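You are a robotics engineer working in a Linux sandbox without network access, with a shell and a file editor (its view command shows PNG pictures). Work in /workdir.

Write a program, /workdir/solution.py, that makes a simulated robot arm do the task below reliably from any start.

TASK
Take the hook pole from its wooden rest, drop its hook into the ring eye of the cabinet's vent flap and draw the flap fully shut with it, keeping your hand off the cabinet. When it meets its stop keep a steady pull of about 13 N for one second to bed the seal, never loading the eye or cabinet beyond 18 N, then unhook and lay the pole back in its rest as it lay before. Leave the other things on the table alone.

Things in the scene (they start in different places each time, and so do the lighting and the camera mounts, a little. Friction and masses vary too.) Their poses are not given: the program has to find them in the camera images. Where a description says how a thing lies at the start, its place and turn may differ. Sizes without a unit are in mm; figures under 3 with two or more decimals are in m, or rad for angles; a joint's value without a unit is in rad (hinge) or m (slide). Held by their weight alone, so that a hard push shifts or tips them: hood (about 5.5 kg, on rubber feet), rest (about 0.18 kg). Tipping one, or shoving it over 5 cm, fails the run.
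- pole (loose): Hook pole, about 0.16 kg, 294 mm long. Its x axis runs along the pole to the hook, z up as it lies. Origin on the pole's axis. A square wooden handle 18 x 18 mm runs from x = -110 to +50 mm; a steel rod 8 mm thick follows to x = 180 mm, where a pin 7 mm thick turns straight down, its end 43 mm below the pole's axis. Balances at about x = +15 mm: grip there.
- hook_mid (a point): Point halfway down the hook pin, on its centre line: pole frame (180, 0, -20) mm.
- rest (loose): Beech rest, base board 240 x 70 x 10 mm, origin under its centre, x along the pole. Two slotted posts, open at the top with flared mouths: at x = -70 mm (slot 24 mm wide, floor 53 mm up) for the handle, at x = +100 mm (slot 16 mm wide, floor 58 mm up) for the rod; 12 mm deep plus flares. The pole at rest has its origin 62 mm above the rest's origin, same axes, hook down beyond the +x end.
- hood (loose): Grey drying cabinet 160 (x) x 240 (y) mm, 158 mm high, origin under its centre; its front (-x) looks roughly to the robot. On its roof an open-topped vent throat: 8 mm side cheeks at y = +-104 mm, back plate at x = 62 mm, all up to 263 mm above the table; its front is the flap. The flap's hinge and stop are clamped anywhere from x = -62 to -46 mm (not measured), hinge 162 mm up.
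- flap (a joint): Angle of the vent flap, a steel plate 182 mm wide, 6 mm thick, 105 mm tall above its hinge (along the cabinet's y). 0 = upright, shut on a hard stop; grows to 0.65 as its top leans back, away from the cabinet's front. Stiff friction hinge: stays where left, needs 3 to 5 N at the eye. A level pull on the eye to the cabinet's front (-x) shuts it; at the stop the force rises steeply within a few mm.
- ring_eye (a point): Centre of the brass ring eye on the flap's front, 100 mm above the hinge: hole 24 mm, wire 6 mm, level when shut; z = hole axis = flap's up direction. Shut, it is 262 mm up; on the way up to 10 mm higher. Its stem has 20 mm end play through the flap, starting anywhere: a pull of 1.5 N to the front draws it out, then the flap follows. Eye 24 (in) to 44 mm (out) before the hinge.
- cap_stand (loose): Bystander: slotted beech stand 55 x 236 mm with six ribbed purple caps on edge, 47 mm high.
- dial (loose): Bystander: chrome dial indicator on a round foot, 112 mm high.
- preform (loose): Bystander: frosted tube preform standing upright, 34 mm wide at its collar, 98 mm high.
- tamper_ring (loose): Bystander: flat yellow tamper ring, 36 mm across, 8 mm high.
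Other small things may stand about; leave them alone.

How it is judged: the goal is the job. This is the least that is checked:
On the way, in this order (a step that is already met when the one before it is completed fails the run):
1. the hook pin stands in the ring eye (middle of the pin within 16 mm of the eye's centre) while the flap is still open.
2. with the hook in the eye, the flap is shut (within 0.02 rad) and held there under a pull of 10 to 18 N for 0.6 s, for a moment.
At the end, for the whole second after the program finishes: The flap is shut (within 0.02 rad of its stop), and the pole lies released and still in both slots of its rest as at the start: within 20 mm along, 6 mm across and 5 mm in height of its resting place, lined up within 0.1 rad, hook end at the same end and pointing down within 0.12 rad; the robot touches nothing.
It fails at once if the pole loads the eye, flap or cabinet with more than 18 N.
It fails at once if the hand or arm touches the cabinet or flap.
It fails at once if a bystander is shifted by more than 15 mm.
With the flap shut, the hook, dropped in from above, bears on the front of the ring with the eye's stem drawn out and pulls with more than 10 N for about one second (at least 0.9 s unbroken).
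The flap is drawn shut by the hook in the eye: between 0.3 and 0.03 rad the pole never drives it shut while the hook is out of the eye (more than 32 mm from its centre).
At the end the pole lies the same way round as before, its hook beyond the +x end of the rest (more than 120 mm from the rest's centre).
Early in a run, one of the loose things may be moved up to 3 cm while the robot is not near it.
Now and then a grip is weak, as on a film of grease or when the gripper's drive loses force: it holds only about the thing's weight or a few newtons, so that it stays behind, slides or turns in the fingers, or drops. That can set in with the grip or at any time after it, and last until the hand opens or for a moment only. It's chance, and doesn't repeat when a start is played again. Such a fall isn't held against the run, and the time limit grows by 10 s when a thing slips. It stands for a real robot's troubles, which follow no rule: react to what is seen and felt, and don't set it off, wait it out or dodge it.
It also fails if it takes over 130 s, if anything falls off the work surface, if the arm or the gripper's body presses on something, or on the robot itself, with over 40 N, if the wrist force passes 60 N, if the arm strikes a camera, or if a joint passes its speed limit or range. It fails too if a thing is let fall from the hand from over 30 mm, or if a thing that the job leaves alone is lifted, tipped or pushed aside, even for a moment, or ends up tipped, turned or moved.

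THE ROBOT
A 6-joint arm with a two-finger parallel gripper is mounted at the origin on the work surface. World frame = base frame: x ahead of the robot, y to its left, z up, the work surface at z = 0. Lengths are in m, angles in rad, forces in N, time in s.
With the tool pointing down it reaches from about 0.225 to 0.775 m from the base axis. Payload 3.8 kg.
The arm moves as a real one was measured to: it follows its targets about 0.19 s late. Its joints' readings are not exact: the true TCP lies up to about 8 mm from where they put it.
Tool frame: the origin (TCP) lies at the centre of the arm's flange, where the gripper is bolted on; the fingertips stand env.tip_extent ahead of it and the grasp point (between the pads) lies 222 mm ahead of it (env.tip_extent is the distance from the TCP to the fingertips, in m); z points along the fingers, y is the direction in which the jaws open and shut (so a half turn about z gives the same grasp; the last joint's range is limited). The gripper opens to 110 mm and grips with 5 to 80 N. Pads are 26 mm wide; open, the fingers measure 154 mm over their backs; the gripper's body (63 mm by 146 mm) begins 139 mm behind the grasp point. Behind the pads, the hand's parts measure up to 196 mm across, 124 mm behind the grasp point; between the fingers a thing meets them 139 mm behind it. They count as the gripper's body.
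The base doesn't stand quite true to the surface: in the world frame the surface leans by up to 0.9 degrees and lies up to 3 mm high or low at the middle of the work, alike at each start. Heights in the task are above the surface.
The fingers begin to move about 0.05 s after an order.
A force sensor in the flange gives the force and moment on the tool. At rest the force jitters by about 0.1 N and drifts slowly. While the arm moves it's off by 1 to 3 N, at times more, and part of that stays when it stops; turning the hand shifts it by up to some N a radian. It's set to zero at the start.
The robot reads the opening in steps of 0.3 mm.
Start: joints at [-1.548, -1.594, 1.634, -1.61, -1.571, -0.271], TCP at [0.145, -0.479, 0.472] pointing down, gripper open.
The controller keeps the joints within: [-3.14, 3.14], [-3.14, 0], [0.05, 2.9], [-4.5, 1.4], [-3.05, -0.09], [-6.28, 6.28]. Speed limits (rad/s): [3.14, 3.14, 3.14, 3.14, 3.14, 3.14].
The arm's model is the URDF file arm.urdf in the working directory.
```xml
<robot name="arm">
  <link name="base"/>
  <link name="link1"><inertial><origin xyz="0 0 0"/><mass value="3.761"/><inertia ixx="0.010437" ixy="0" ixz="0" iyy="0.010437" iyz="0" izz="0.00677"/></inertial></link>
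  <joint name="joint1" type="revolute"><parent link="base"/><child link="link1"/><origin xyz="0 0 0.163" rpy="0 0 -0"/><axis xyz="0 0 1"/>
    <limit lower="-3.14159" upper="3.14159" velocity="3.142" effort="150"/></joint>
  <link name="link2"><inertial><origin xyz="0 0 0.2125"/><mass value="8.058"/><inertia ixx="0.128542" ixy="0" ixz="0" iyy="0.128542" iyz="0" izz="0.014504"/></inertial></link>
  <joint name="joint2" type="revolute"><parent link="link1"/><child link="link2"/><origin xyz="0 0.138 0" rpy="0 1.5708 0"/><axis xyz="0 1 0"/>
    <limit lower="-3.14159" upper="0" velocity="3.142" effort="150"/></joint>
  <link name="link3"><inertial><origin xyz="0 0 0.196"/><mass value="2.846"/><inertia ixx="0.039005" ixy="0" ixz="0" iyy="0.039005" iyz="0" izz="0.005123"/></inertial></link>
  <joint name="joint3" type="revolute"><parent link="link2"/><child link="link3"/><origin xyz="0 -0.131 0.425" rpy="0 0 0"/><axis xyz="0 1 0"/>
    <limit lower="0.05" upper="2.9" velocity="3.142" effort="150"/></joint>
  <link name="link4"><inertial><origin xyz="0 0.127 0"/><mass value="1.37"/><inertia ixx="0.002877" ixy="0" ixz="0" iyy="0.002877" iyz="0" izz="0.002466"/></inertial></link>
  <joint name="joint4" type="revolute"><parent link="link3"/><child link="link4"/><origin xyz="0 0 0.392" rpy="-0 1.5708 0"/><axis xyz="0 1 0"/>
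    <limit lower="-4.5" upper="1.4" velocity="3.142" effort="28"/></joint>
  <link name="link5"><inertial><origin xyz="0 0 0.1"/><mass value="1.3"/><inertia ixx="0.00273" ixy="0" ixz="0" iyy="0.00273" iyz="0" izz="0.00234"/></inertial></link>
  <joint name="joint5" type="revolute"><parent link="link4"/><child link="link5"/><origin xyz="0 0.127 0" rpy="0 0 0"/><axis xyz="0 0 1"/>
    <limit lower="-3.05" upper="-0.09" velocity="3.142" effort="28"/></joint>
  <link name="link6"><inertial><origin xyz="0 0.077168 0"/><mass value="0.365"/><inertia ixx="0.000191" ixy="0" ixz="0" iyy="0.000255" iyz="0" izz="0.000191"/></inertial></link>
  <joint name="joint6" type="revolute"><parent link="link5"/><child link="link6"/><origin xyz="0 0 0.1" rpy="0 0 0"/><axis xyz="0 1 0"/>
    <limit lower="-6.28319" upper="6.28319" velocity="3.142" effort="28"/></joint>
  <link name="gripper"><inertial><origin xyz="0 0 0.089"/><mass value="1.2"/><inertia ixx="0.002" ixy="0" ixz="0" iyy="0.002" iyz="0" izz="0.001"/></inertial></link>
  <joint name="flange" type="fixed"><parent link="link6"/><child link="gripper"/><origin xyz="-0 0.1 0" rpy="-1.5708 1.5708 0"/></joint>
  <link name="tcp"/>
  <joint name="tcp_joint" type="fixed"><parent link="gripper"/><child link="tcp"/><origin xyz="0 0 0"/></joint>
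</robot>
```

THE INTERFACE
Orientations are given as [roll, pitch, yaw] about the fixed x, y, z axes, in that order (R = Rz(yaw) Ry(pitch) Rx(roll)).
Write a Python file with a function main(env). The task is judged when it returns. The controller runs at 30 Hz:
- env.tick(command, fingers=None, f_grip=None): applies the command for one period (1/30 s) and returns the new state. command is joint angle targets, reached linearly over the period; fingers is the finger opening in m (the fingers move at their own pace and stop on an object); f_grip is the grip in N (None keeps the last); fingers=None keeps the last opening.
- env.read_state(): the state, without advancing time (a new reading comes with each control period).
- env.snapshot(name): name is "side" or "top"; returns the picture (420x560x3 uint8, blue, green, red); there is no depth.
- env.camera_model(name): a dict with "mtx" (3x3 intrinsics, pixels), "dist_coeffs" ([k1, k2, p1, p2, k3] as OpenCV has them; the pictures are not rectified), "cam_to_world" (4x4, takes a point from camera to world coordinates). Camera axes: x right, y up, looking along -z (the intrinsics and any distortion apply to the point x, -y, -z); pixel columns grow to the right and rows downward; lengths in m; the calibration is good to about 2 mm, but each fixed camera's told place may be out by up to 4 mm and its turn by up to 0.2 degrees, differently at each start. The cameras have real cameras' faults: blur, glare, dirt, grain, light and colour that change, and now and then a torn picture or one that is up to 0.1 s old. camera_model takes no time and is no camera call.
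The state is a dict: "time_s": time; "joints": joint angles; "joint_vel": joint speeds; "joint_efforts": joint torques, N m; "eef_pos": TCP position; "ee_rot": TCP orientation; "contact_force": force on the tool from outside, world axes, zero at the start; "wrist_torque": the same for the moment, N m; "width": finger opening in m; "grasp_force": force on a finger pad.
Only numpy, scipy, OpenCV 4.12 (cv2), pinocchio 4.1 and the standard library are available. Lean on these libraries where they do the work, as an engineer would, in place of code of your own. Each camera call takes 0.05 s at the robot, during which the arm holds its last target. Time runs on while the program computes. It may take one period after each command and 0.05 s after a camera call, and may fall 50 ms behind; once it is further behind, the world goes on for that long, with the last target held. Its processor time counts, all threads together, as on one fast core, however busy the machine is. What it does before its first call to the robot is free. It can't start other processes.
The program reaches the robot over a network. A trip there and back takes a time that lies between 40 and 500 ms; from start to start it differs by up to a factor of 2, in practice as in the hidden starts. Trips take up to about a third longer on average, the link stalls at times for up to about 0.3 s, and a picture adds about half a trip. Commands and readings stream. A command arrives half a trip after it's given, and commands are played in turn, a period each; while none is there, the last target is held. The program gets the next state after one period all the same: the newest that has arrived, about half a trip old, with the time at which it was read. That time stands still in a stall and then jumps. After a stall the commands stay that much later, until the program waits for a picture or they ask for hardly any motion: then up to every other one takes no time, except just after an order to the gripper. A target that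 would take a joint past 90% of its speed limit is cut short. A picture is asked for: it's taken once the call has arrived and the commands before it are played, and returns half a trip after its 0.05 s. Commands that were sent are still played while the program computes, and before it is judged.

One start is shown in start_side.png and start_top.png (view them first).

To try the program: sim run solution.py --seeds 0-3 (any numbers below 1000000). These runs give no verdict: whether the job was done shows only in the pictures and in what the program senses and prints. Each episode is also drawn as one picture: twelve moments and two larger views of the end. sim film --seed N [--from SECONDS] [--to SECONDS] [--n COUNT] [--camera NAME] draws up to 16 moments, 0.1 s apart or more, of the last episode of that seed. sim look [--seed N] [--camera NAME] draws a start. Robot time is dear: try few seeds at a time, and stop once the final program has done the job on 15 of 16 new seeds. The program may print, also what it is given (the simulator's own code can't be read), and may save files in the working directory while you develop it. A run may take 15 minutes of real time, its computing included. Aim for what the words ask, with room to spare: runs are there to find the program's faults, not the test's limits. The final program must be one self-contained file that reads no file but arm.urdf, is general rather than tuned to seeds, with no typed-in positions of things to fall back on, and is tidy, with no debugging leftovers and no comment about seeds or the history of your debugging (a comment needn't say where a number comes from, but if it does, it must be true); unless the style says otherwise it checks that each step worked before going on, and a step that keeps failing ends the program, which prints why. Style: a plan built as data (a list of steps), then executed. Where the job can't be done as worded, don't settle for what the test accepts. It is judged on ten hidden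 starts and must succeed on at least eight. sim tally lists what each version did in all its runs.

View /workdir/start_side.png

View /workdir/start_top.png

```bash
cd /workdir; ls -la; cat arm.urdf | head -50; sim --help; nproc; python3 -V
```

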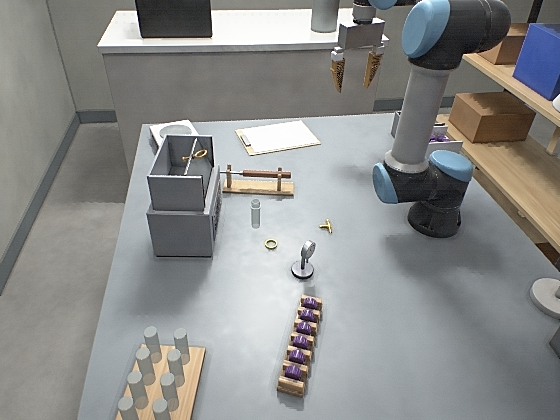

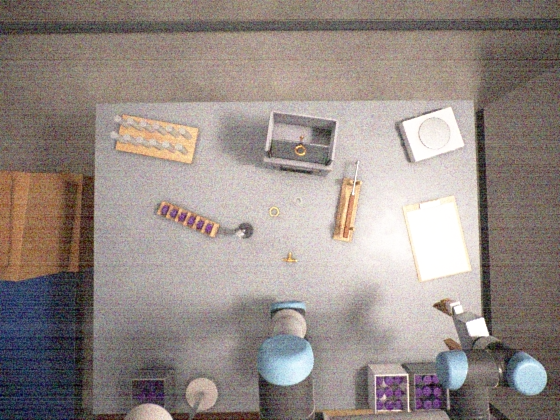

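```text
total 828
drwxr-xr-x  3 agent agent   4096 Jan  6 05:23 .
drwxr-xr-x 23 root  root    4096 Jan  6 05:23 ..
-rw-r--r--  1 agent agent   2848 Jan  1  1970 arm.urdf
drwxr-xr-x  2 agent agent   4096 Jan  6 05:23 pics
-rw-r--r--  1 agent agent 332358 Jan  1  1970 start_side.png
-rw-r--r--  1 agent agent 493832 Jan  1  1970 start_top.png
<robot name="arm">
  <link name="base"/>
  <link name="link1"><inertial><origin xyz="0 0 0"/><mass value="3.761"/><inertia ixx="0.010437" ixy="0" ixz="0" iyy="0.010437" iyz="0" izz="0.00677"/></inertial></link>
  <joint name="joint1" type="revolute"><parent link="base"/><child link="link1"/><origin xyz="0 0 0.163" rpy="0 0 -0"/><axis xyz="0 0 1"/>
    <limit lower="-3.14159" upper="3.14159" velocity="3.142" effort="150"/></joint>
  <link name="link2"><inertial><origin xyz="0 0 0.2125"/><mass value="8.058"/><inertia ixx="0.128542" ixy="0" ixz="0" iyy="0.128542" iyz="0" izz="0.014504"/></inertial></link>
  <joint name="joint2" type="revolute"><parent link="link1"/><child link="link2"/><origin xyz="0 0.138 0" rpy="0 1.5708 0"/><axis xyz="0 1 0"/>
    <limit lower="-3.14159" upper="0" velocity="3.142" effort="150"/></joint>
  <link name="link3"><inertial><origin xyz="0 0 0.196"/><mass value="2.846"/><inertia ixx="0.039005" ixy="0" ixz="0" iyy="0.039005" iyz="0" izz="0.005123"/></inertial></link>
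  <joint name="joint3" type="revolute"><parent link="link2"/><child link="link3"/><origin xyz="0 -0.131 0.425" rpy="0 0 0"/><axis xyz="0 1 0"/>
    <limit lower="0.05" upper="2.9" velocity="3.142" effort="150"/></joint>
  <link name="link4"><inertial><origin xyz="0 0.127 0"/><mass value="1.37"/><inertia ixx="0.002877" ixy="0" ixz="0" iyy="0.002877" iyz="0" izz="0.002466"/></inertial></link>
  <joint name="joint4" type="revolute"><parent link="link3"/><child link="link4"/><origin xyz="0 0 0.392" rpy="-0 1.5708 0"/><axis xyz="0 1 0"/>
    <limit lower="-4.5" upper="1.4" velocity="3.142" effort="28"/></joint>
  <link name="link5"><inertial><origin xyz="0 0 0.1"/><mass value="1.3"/><inertia ixx="0.00273" ixy="0" ixz="0" iyy="0.00273" iyz="0" izz="0.00234"/></inertial></link>
  <joint name="joint5" type="revolute"><parent link="link4"/><child link="link5"/><origin xyz="0 0.127 0" rpy="0 0 0"/><axis xyz="0 0 1"/>
    <limit lower="-3.05" upper="-0.09" velocity="3.142" effort="28"/></joint>
  <link name="link6"><inertial><origin xyz="0 0.077168 0"/><mass value="0.365"/><inertia ixx="0.000191" ixy="0" ixz="0" iyy="0.000255" iyz="0" izz="0.000191"/></inertial></link>
  <joint name="joint6" type="revolute"><parent link="link5"/><child link="link6"/><origin xyz="0 0 0.1" rpy="0 0 0"/><axis xyz="0 1 0"/>
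    <limit lower="-6.28319" upper="6.28319" velocity="3.142" effort="28"/></joint>
  <link name="gripper"><inertial><origin xyz="0 0 0.089"/><mass value="1.2"/><inertia ixx="0.002" ixy="0" ixz="0" iyy="0.002" iyz="0" izz="0.001"/></inertial></link>
  <joint name="flange" type="fixed"><parent link="link6"/><child link="gripper"/><origin xyz="-0 0.1 0" rpy="-1.5708 1.5708 0"/></joint>
  <link name="tcp"/>
  <joint name="tcp_joint" type="fixed"><parent link="gripper"/><child link="tcp"/><origin xyz="0 0 0"/></joint>
</robot>usage: sim [-h] {run,look,film,tally} ...

positional arguments:
  {run,look,film,tally}

options:
  -h, --help            show this help message and exit
4
Python 3.13.15
```

```bash
cd /workdir; for c in run look film tally; do sim $c --help; done; ls pics; sim look --seed 1; sim look --seed 2 --camera top; ls pics; python3 -c "
import cv2
for n in ['side','top']:
    im=cv2.imread(f'start_{n}.png'); print(im.shape)
a=cv2.imread('start_side.png')[110:270,130:330];b=cv2.imread('start_top.png')[95:255,220:420]
import numpy as np
cv2.imwrite('z.png',np.hstack([cv2.resize(x,None,fx=4,fy=4,interpolation=cv2.INTER_CUBIC) for x in (a,b)]))"
```

View /workdir/z.png

```text
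usage: sim run [-h] [--seeds SEEDS] [--film] program

positional arguments:
  program

options:
  -h, --help     show this help message and exit
  --seeds SEEDS
  --film
usage: sim look [-h] [--seed SEED] [--camera CAMERA]

options:
  -h, --help       show this help message and exit
  --seed SEED
  --camera CAMERA
usage: sim film [-h] [--seed SEED] [--from START] [--to STOP] [--n N]
                [--camera CAMERA]

options:
  -h, --help       show this help message and exit
  --seed SEED
  --from START
  --to STOP
  --n N
  --camera CAMERA
usage: sim tally [-h] [program]

positional arguments:
  program

options:
  -h, --help  show this help message and exit
picture: /workdir/pics/look_1.png
picture: /workdir/pics/look_2.png
look_1.png
look_2.png
(420, 560, 3)
(420, 560, 3)
```

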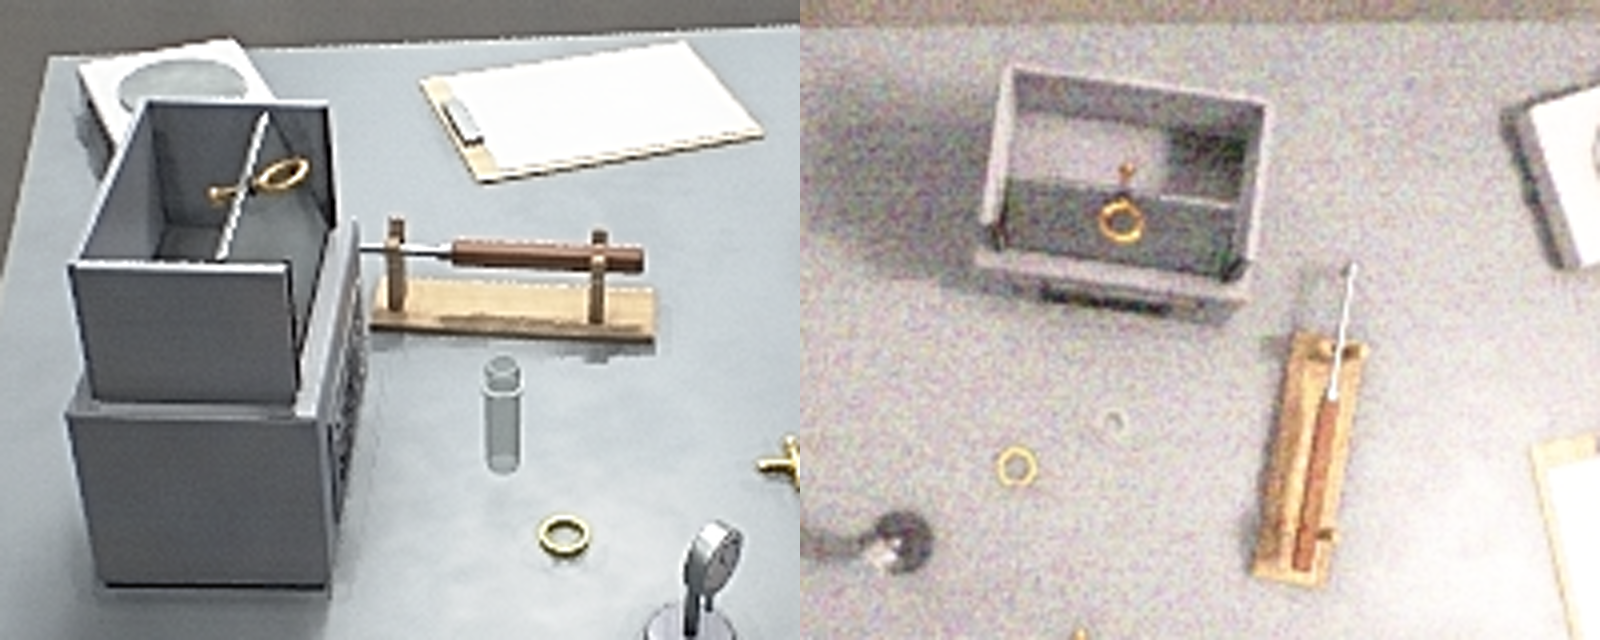

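```bash
cd /workdir; python3 -c "
import cv2
for n in (1,2): print(cv2.imread(f'pics/look_{n}.png').shape)"
mkdir -p data; cat > grab.py <<'E'
import numpy as np, pickle, time, os
def main(env):
    d={'cam':{n:env.camera_model(n) for n in('side','top')},'im':{'side':[],'top':[]},'tip':env.tip_extent}
    s=env.read_state(); print(s, env.tip_extent)
    for i in range(5):
        for n in('side','top'):
            d['im'][n].append(env.snapshot(n))
        print(env.read_state()['time_s'])
    d['s']=s
    print(d['cam'])
    k=len(os.listdir('/workdir/data'))
    pickle.dump(d,open(f'/workdir/data/g{k}_{int(time.time()*1000)%100000}.pkl','wb'))
E
sim run grab.py --seeds 0-1; ls data pics
```

View /workdir/pics/look_1.png

```text
(420, 560, 3)
(420, 560, 3)
seed 0: ran (6.84 s)
  peaks (forces smoothed over 0.04 s; joint_speed as a share of its limit): {'wrist_N': 0.04, 'joint_speed': 0.0}
  printed:
    {'time_s': 0.0, 'joints': array([-1.5483  , -1.594296,  1.6338  , -1.610304, -1.5708  , -0.271308]), 'joint_vel': array([ 1.45499018e-03, -1.20899301e-03, -3.32231430e-03, -8.83465617e-04,
           -2.87443288e-03, -5.87503140e-05]), 'joint_efforts': array([-2.50673632e-01, -2.28583513e+01, -2.46284185e+01, -2.90407491e+00,
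           -2.42124093e-02,  1.29972030e-02]), 'eef_pos': array([ 0.14480148, -0.47857196,  0.47240148]), 'ee_rot': array([-3.14158813e+00,  2.55445470e-06,  1.86460065e+00]), 'contact_force': array([0., 0., 0.]), 'wrist_torque': array([-4.15993141e-05, -5.85315640e-04,  3.54063518e-04]), 'grasp_force': 0.0, 'width': 0.11046600000000001} 0.2413
    0.9583
    2.05
    3.1833
    4.25
    5.375
    {'side': {'mtx': array([[424.375 ,   0.    , 271.625 ],
           [  0.    , 424.375 , 191.5625],
           [  0.    ,   0.    ,   1.    ]]), 'dist_coeffs': array([ 0.16, -0.22,  0.  ,  0.  ,  0.  ]), 'cam_to_world': array([[-0.99165889, -0.06811741,  0.1094197 ,  0.65897518],
           [ 0.12850931, -0.58774216,  0.79877688,  0.91566039],
           [ 0.00989996,  0.80617565,  0.59159346,  0.84498707],
           [ 0.        ,  0.        ,  0.        ,  1.        ]])}, 'top': {'mtx': array([[341.50375,   0.     , 284.65375],
           [  0.     , 341.0225 , 210.17375],
           [  0.     ,   0.     ,   1.     ]]), 'dist_coeffs': array([-0.05142,  0.05872, -0.00047,  0.00085, -0.01933]), 'cam_to_world': array([[-0.00592141,  0.99635899, -0.08505122,  0.43428503],
           [-0.99997052, -0.00631574, -0.00436801, -0.00344477],
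           [-0.00488927,  0.08502284,  0.99636701,  1.30490289],
           [ 0.        ,  0.        ,  0.        ,  1.        ]])}}
seed 1: ran (6.32 s)
  peaks (forces smoothed over 0.04 s; joint_speed as a share of its limit): {'wrist_N': 0.04, 'joint_speed': 0.0}
  printed:
    {'time_s': 0.0, 'joints': array([-1.5483  , -1.594296,  1.6338  , -1.610304, -1.5708  , -0.271296]), 'joint_vel': array([-0.00085487,  0.0004193 , -0.00282966,  0.0003677 ,  0.0035532 ,
            0.00285577]), 'joint_efforts': array([-2.43625337e-01, -2.29009723e+01, -2.46123318e+01, -2.89924804e+00,
            1.17041359e-02,  3.02635993e-02]), 'eef_pos': array([ 0.14480148, -0.47857196,  0.47240148]), 'ee_rot': array([-3.14158813e+00,  2.55450898e-06,  1.86458865e+00]), 'contact_force': array([0., 0., 0.]), 'wrist_torque': array([0.00678414, 0.0045225 , 0.00255634]), 'grasp_force': 0.0, 'width': 0.11046600000000001} 0.2413
    0.8833
    1.925
    2.9167
    3.9167
    4.8667
    {'side': {'mtx': array([[424.375 ,   0.    , 271.625 ],
           [  0.    , 424.375 , 191.5625],
           [  0.    ,   0.    ,   1.    ]]), 'dist_coeffs': array([ 0.16, -0.22,  0.  ,  0.  ,  0.  ]), 'cam_to_world': array([[-0.98727228, -0.11334328,  0.11156502,  0.65838958],
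           [ 0.1571794 , -0.58841209,  0.79313672,  0.9300961 ],
           [-0.02425051,  0.80057761,  0.59873817,  0.85926435],
           [ 0.        ,  0.        ,  0.        ,  1.        ]])}, 'top': {'mtx': array([[341.50375,   0.     , 284.65375],
           [  0.     , 341.0225 , 210.17375],
           [  0.     ,   0.     ,   1.     ]]), 'dist_coeffs': array([-0.05142,  0.05872, -0.00047,  0.00085, -0.01933]), 'cam_to_world': array([[-0.02016487,  0.9953081 , -0.09463171,  0.41909907],
           [-0.99976114, -0.02087159, -0.00648423,  0.006212  ],
           [-0.00842892,  0.09447836,  0.99549123,  1.32751699],
           [ 0.        ,  0.        ,  0.        ,  1.        ]])}}
2 run
data:
g0_71468.pkl
g1_72440.pkl

pics:
look_1.png
look_2.png
```

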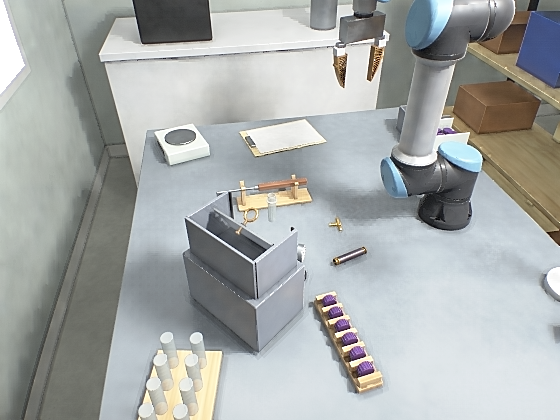

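```bash
cd /workdir; mkdir -p looks; time (for s in $(seq 0 23); do for c in side top; do sim look --seed $s --camera $c >/dev/null; cp pics/look_$s.png looks/${c}_$s.png; done; done); python3 -c "
import cv2,numpy as np
for c in ('side','top'):
  for k in range(2):
    ims=[cv2.imread(f'looks/{c}_{s}.png') for s in range(12*k,12*k+12)]
    ims=[i[60:380,90:490] if c=='side' else i[50:370,80:480] for i in ims]
    cv2.imwrite(f'm_{c}{k}.png',np.vstack([np.hstack(ims[4*r:4*r+4]) for r in range(3)]))
"; sim tally
```

View /workdir/m_side0.png

View /workdir/m_top0.png

View /workdir/m_side1.png

View /workdir/m_top1.png

```text
version 1, grab.py: 2 runs, on seeds 0-1; peak wrist force 0 N, highest fall 0 mm, largest shift of a thing to be left alone 0 mm
The program as it stands hasn't run.
cp: cannot stat 'pics/look_0.png': No such file or directory
cp: cannot stat 'pics/look_0.png': No such file or directory

real	0m54.139s
user	0m1.065s
sys	0m0.265s
[ WARN:0@0.009] global loadsave.cpp:275 findDecoder imread_('looks/side_0.png'): can't open/read file: check file path/integrity
Traceback (most recent call last):
  File "<string>", line 6, in <module>
    ims=[i[60:380,90:490] if c=='side' else i[50:370,80:480] for i in ims]
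         ~^^^^^^^^^^^^^^^
TypeError: 'NoneType' object is not subscriptable
```

```text
The path /workdir/m_side0.png does not exist. Please provide a valid path.
```

```text
The path /workdir/m_top0.png does not exist. Please provide a valid path.
```

```text
The path /workdir/m_side1.png does not exist. Please provide a valid path.
```

```text
The path /workdir/m_top1.png does not exist. Please provide a valid path.
```

```bash
cd /workdir; sim look --seed 0 --camera top; ls pics; cp start_side.png looks/side_0.png; cp start_top.png looks/top_0.png; python3 -c "
import cv2,numpy as np
for c in ('side','top'):
  for k in range(2):
    ims=[cv2.imread(f'looks/{c}_{s}.png') for s in range(12*k,12*k+12)]
    ims=[i[60:380,90:490] if c=='side' else i[50:370,80:480] for i in ims]
    cv2.imwrite(f'm_{c}{k}.png',np.vstack([np.hstack(ims[4*r:4*r+4]) for r in range(3)]))
"
```

View /workdir/m_side0.png

View /workdir/m_top0.png

View /workdir/m_side1.png

View /workdir/m_top1.png

```text
picture: /workdir/pics/look_51.png
look_1.png
look_10.png
look_11.png
look_12.png
look_13.png
look_14.png
look_15.png
look_16.png
look_17.png
look_18.png
look_19.png
look_2.png
look_20.png
look_21.png
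look_22.png
look_23.png
look_24.png
look_25.png
look_26.png
look_27.png
look_28.png
look_29.png
look_3.png
look_30.png
look_31.png
look_32.png
look_33.png
look_34.png
look_35.png
look_36.png
look_37.png
look_38.png
look_39.png
look_4.png
look_40.png
look_41.png
look_42.png
look_43.png
look_44.png
look_45.png
look_46.png
look_47.png
look_48.png
look_49.png
look_5.png
look_50.png
look_51.png
look_6.png
look_7.png
look_8.png
look_9.png
```

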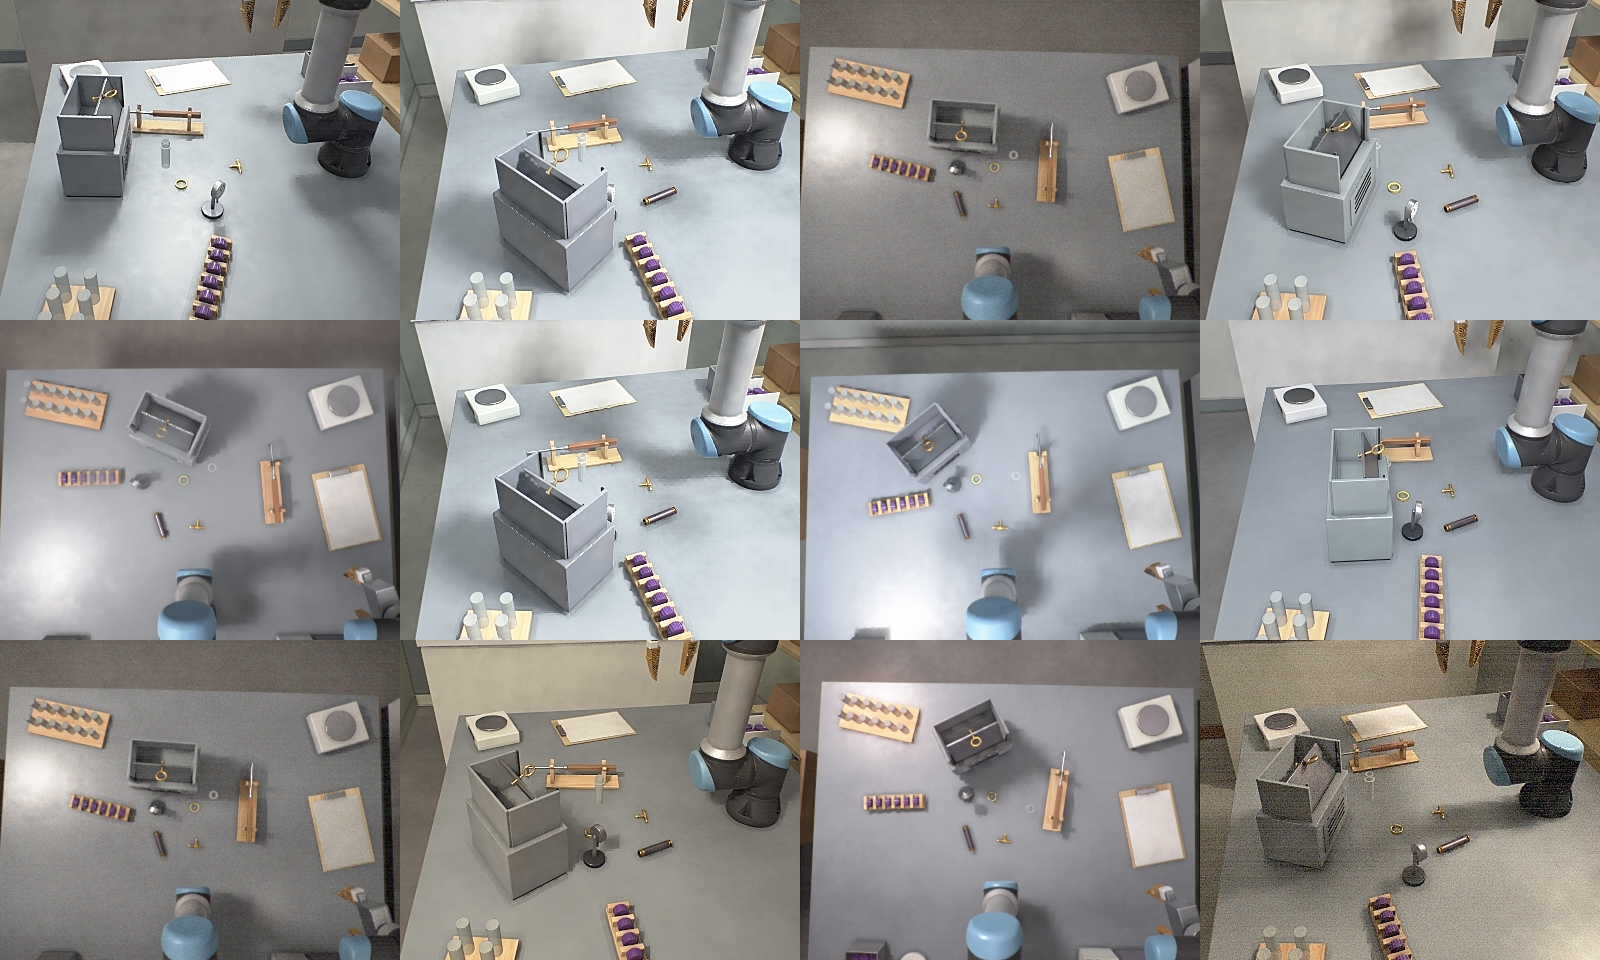

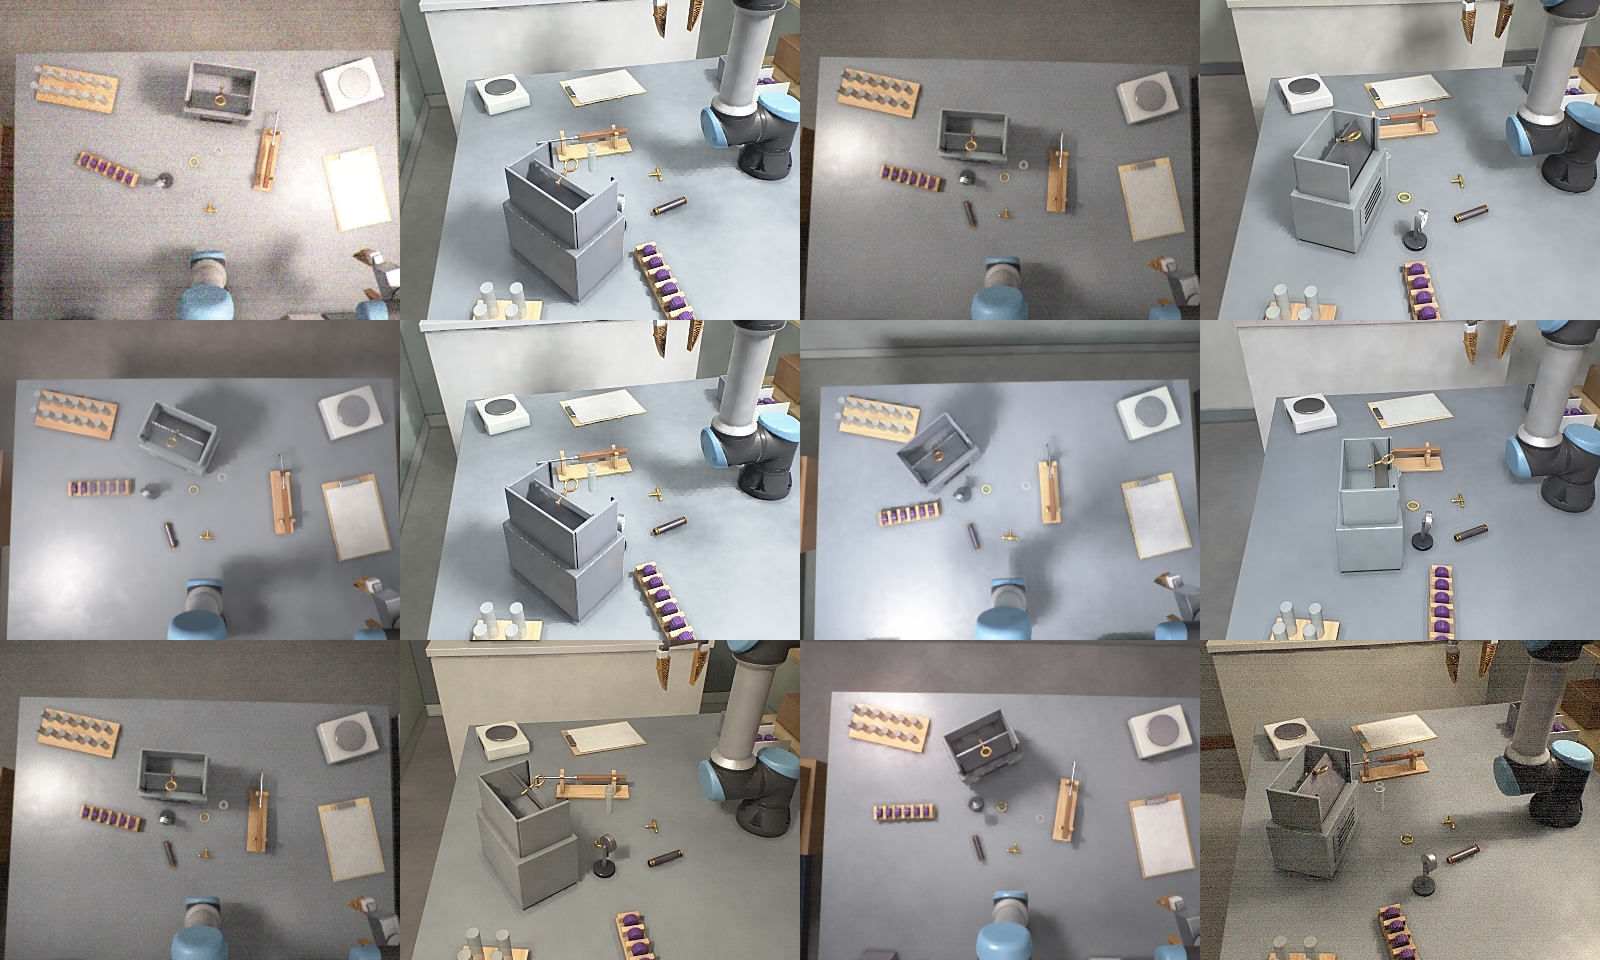

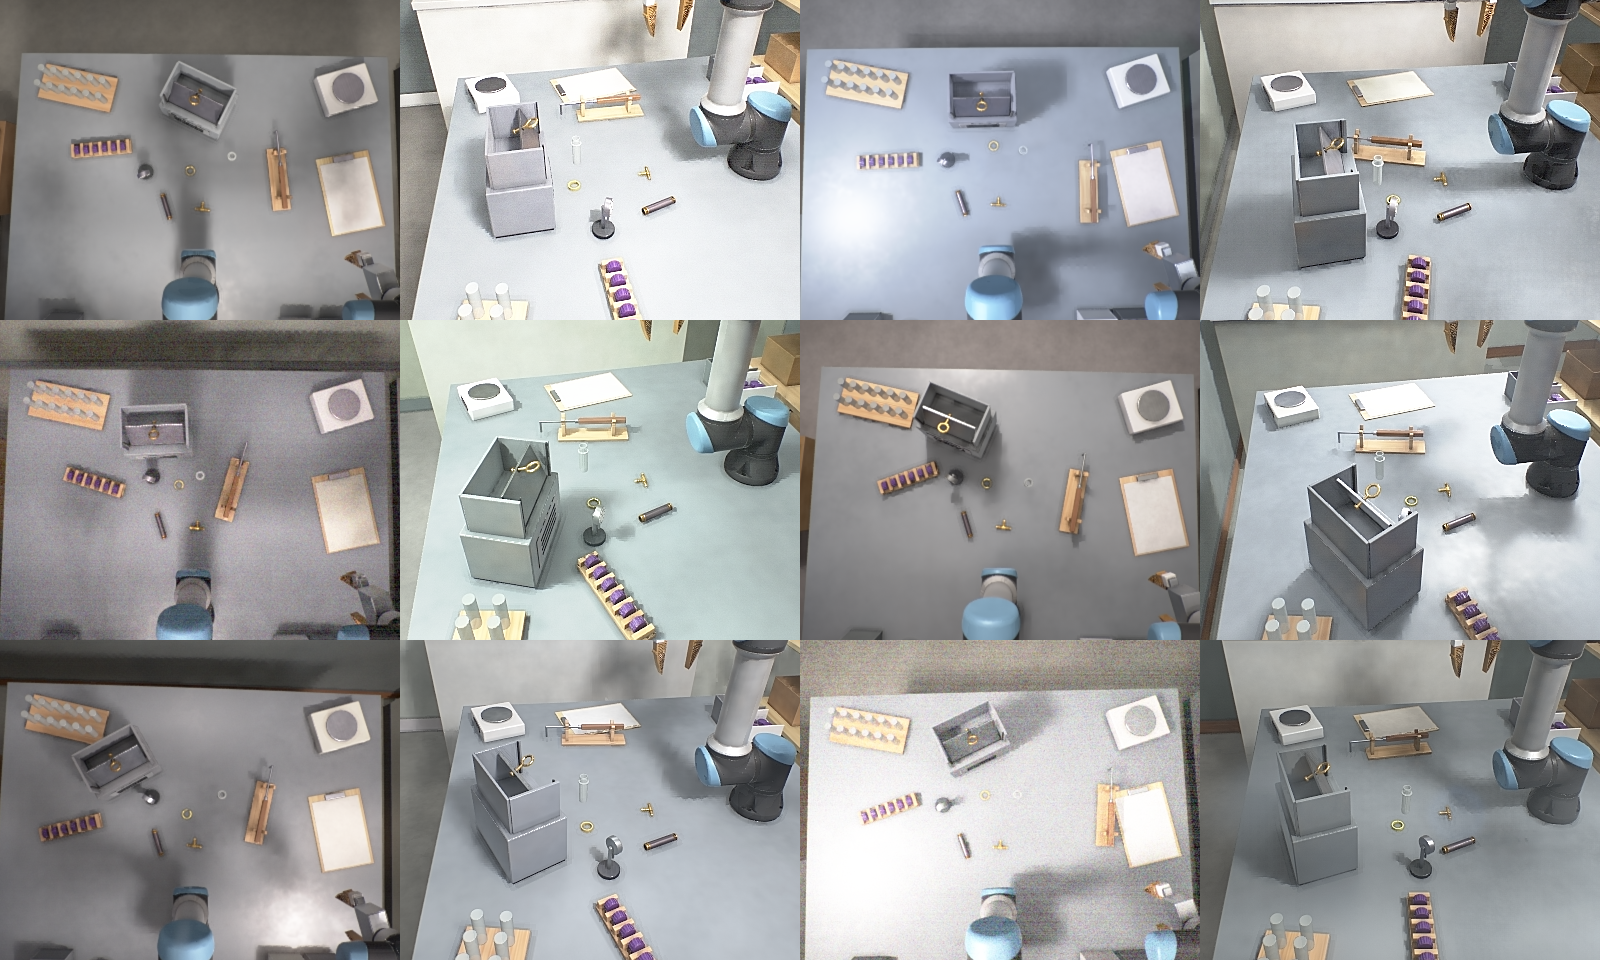

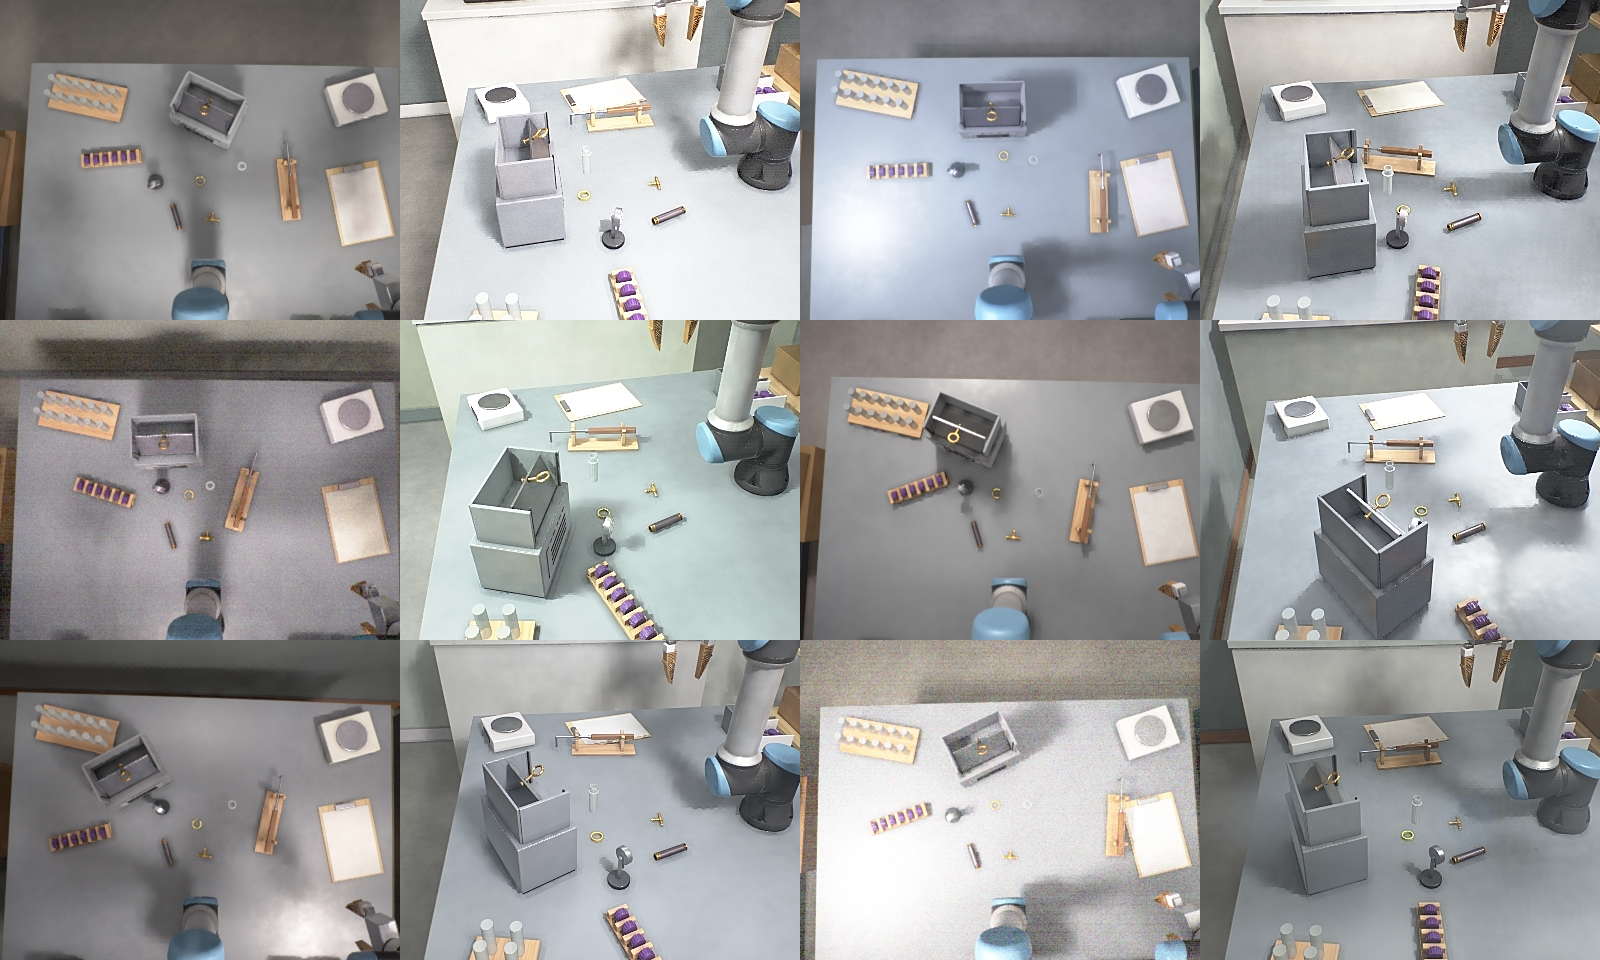

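```bash
cd /workdir; cat > grab.py <<'E'
import numpy as np, pickle, time, os
def main(env):
    d={'cam':{n:env.camera_model(n) for n in('side','top')},'im':{'side':[],'top':[]},'tip':env.tip_extent}
    for i in range(2):
        for n in('side','top'):
            d['im'][n].append(env.snapshot(n))
    name=f'/workdir/data/g_{int(time.time()*1000)}.pkl'
    pickle.dump(d,open(name,'wb')); print(name)
E
sim run grab.py --seeds 2-13 | grep -E "seed|pkl" > grab.log; cat grab.log; python3 - <<'E'
import re,os
t=open('grab.log').read()
for s,f in re.findall(r'seed (\d+):.*?\n\s*(\S+pkl)',t): os.rename(f,f'data/s{s}.pkl')
os.rename('data/g0_71468.pkl','data/s0.pkl');os.rename('data/g1_72440.pkl','data/s1.pkl')
import pickle,cv2,numpy as np
rows=[]
for s in (0,1):
    d=pickle.load(open(f'data/s{s}.pkl','rb'))
    for c in('side','top'):
        print([i.reshape(-1,3).mean(0).round(1) for i in d['im'][c]])
        rows.append(np.hstack([i[90:300,130:430] for i in d['im'][c]]))
cv2.imwrite('z.png',np.vstack(rows))
E
```

View /workdir/z.png

```text
seed 2: ran (3.18 s)
    /workdir/data/g_1799213221576.pkl
seed 3: ran (3.89 s)
    /workdir/data/g_1799213222112.pkl
seed 4: ran (3.18 s)
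    /workdir/data/g_1799213221609.pkl
seed 5: ran (3.03 s)
    /workdir/data/g_1799213221513.pkl
seed 6: ran (3.17 s)
    /workdir/data/g_1799213225047.pkl
seed 7: ran (3.54 s)
    /workdir/data/g_1799213225809.pkl
seed 8: ran (3.63 s)
    /workdir/data/g_1799213225563.pkl
seed 9: ran (3.53 s)
    /workdir/data/g_1799213226487.pkl
seed 10: ran (3.79 s)
    /workdir/data/g_1799213229102.pkl
seed 11: ran (3.11 s)
    /workdir/data/g_1799213229462.pkl
seed 12: ran (3.48 s)
    /workdir/data/g_1799213229718.pkl
seed 13: ran (3.4 s)
    /workdir/data/g_1799213230211.pkl
[array([169.6, 170.9, 167.2]), array([169.7, 171. , 167.2]), array([169.7, 171. , 167.3]), array([169.5, 170.8, 167.1]), array([169.6, 170.9, 167.2])]
[array([147.3, 143.2, 140.7]), array([146.2, 142.1, 139.6]), array([148.1, 144. , 141.4]), array([146.2, 142. , 139.6]), array([146.2, 142.1, 139.6])]
[array([146.5, 148.5, 148.1]), array([146.5, 148.5, 148.1]), array([146.5, 148.5, 148.1]), array([146.5, 148.5, 148.1]), array([146.5, 148.5, 148.1])]
[array([118.2, 117.6, 121.4]), array([117.8, 117.3, 121.1]), array([118.2, 117.6, 121.4]), array([119.5, 119. , 122.8]), array([118.2, 117.6, 121.4])]
```

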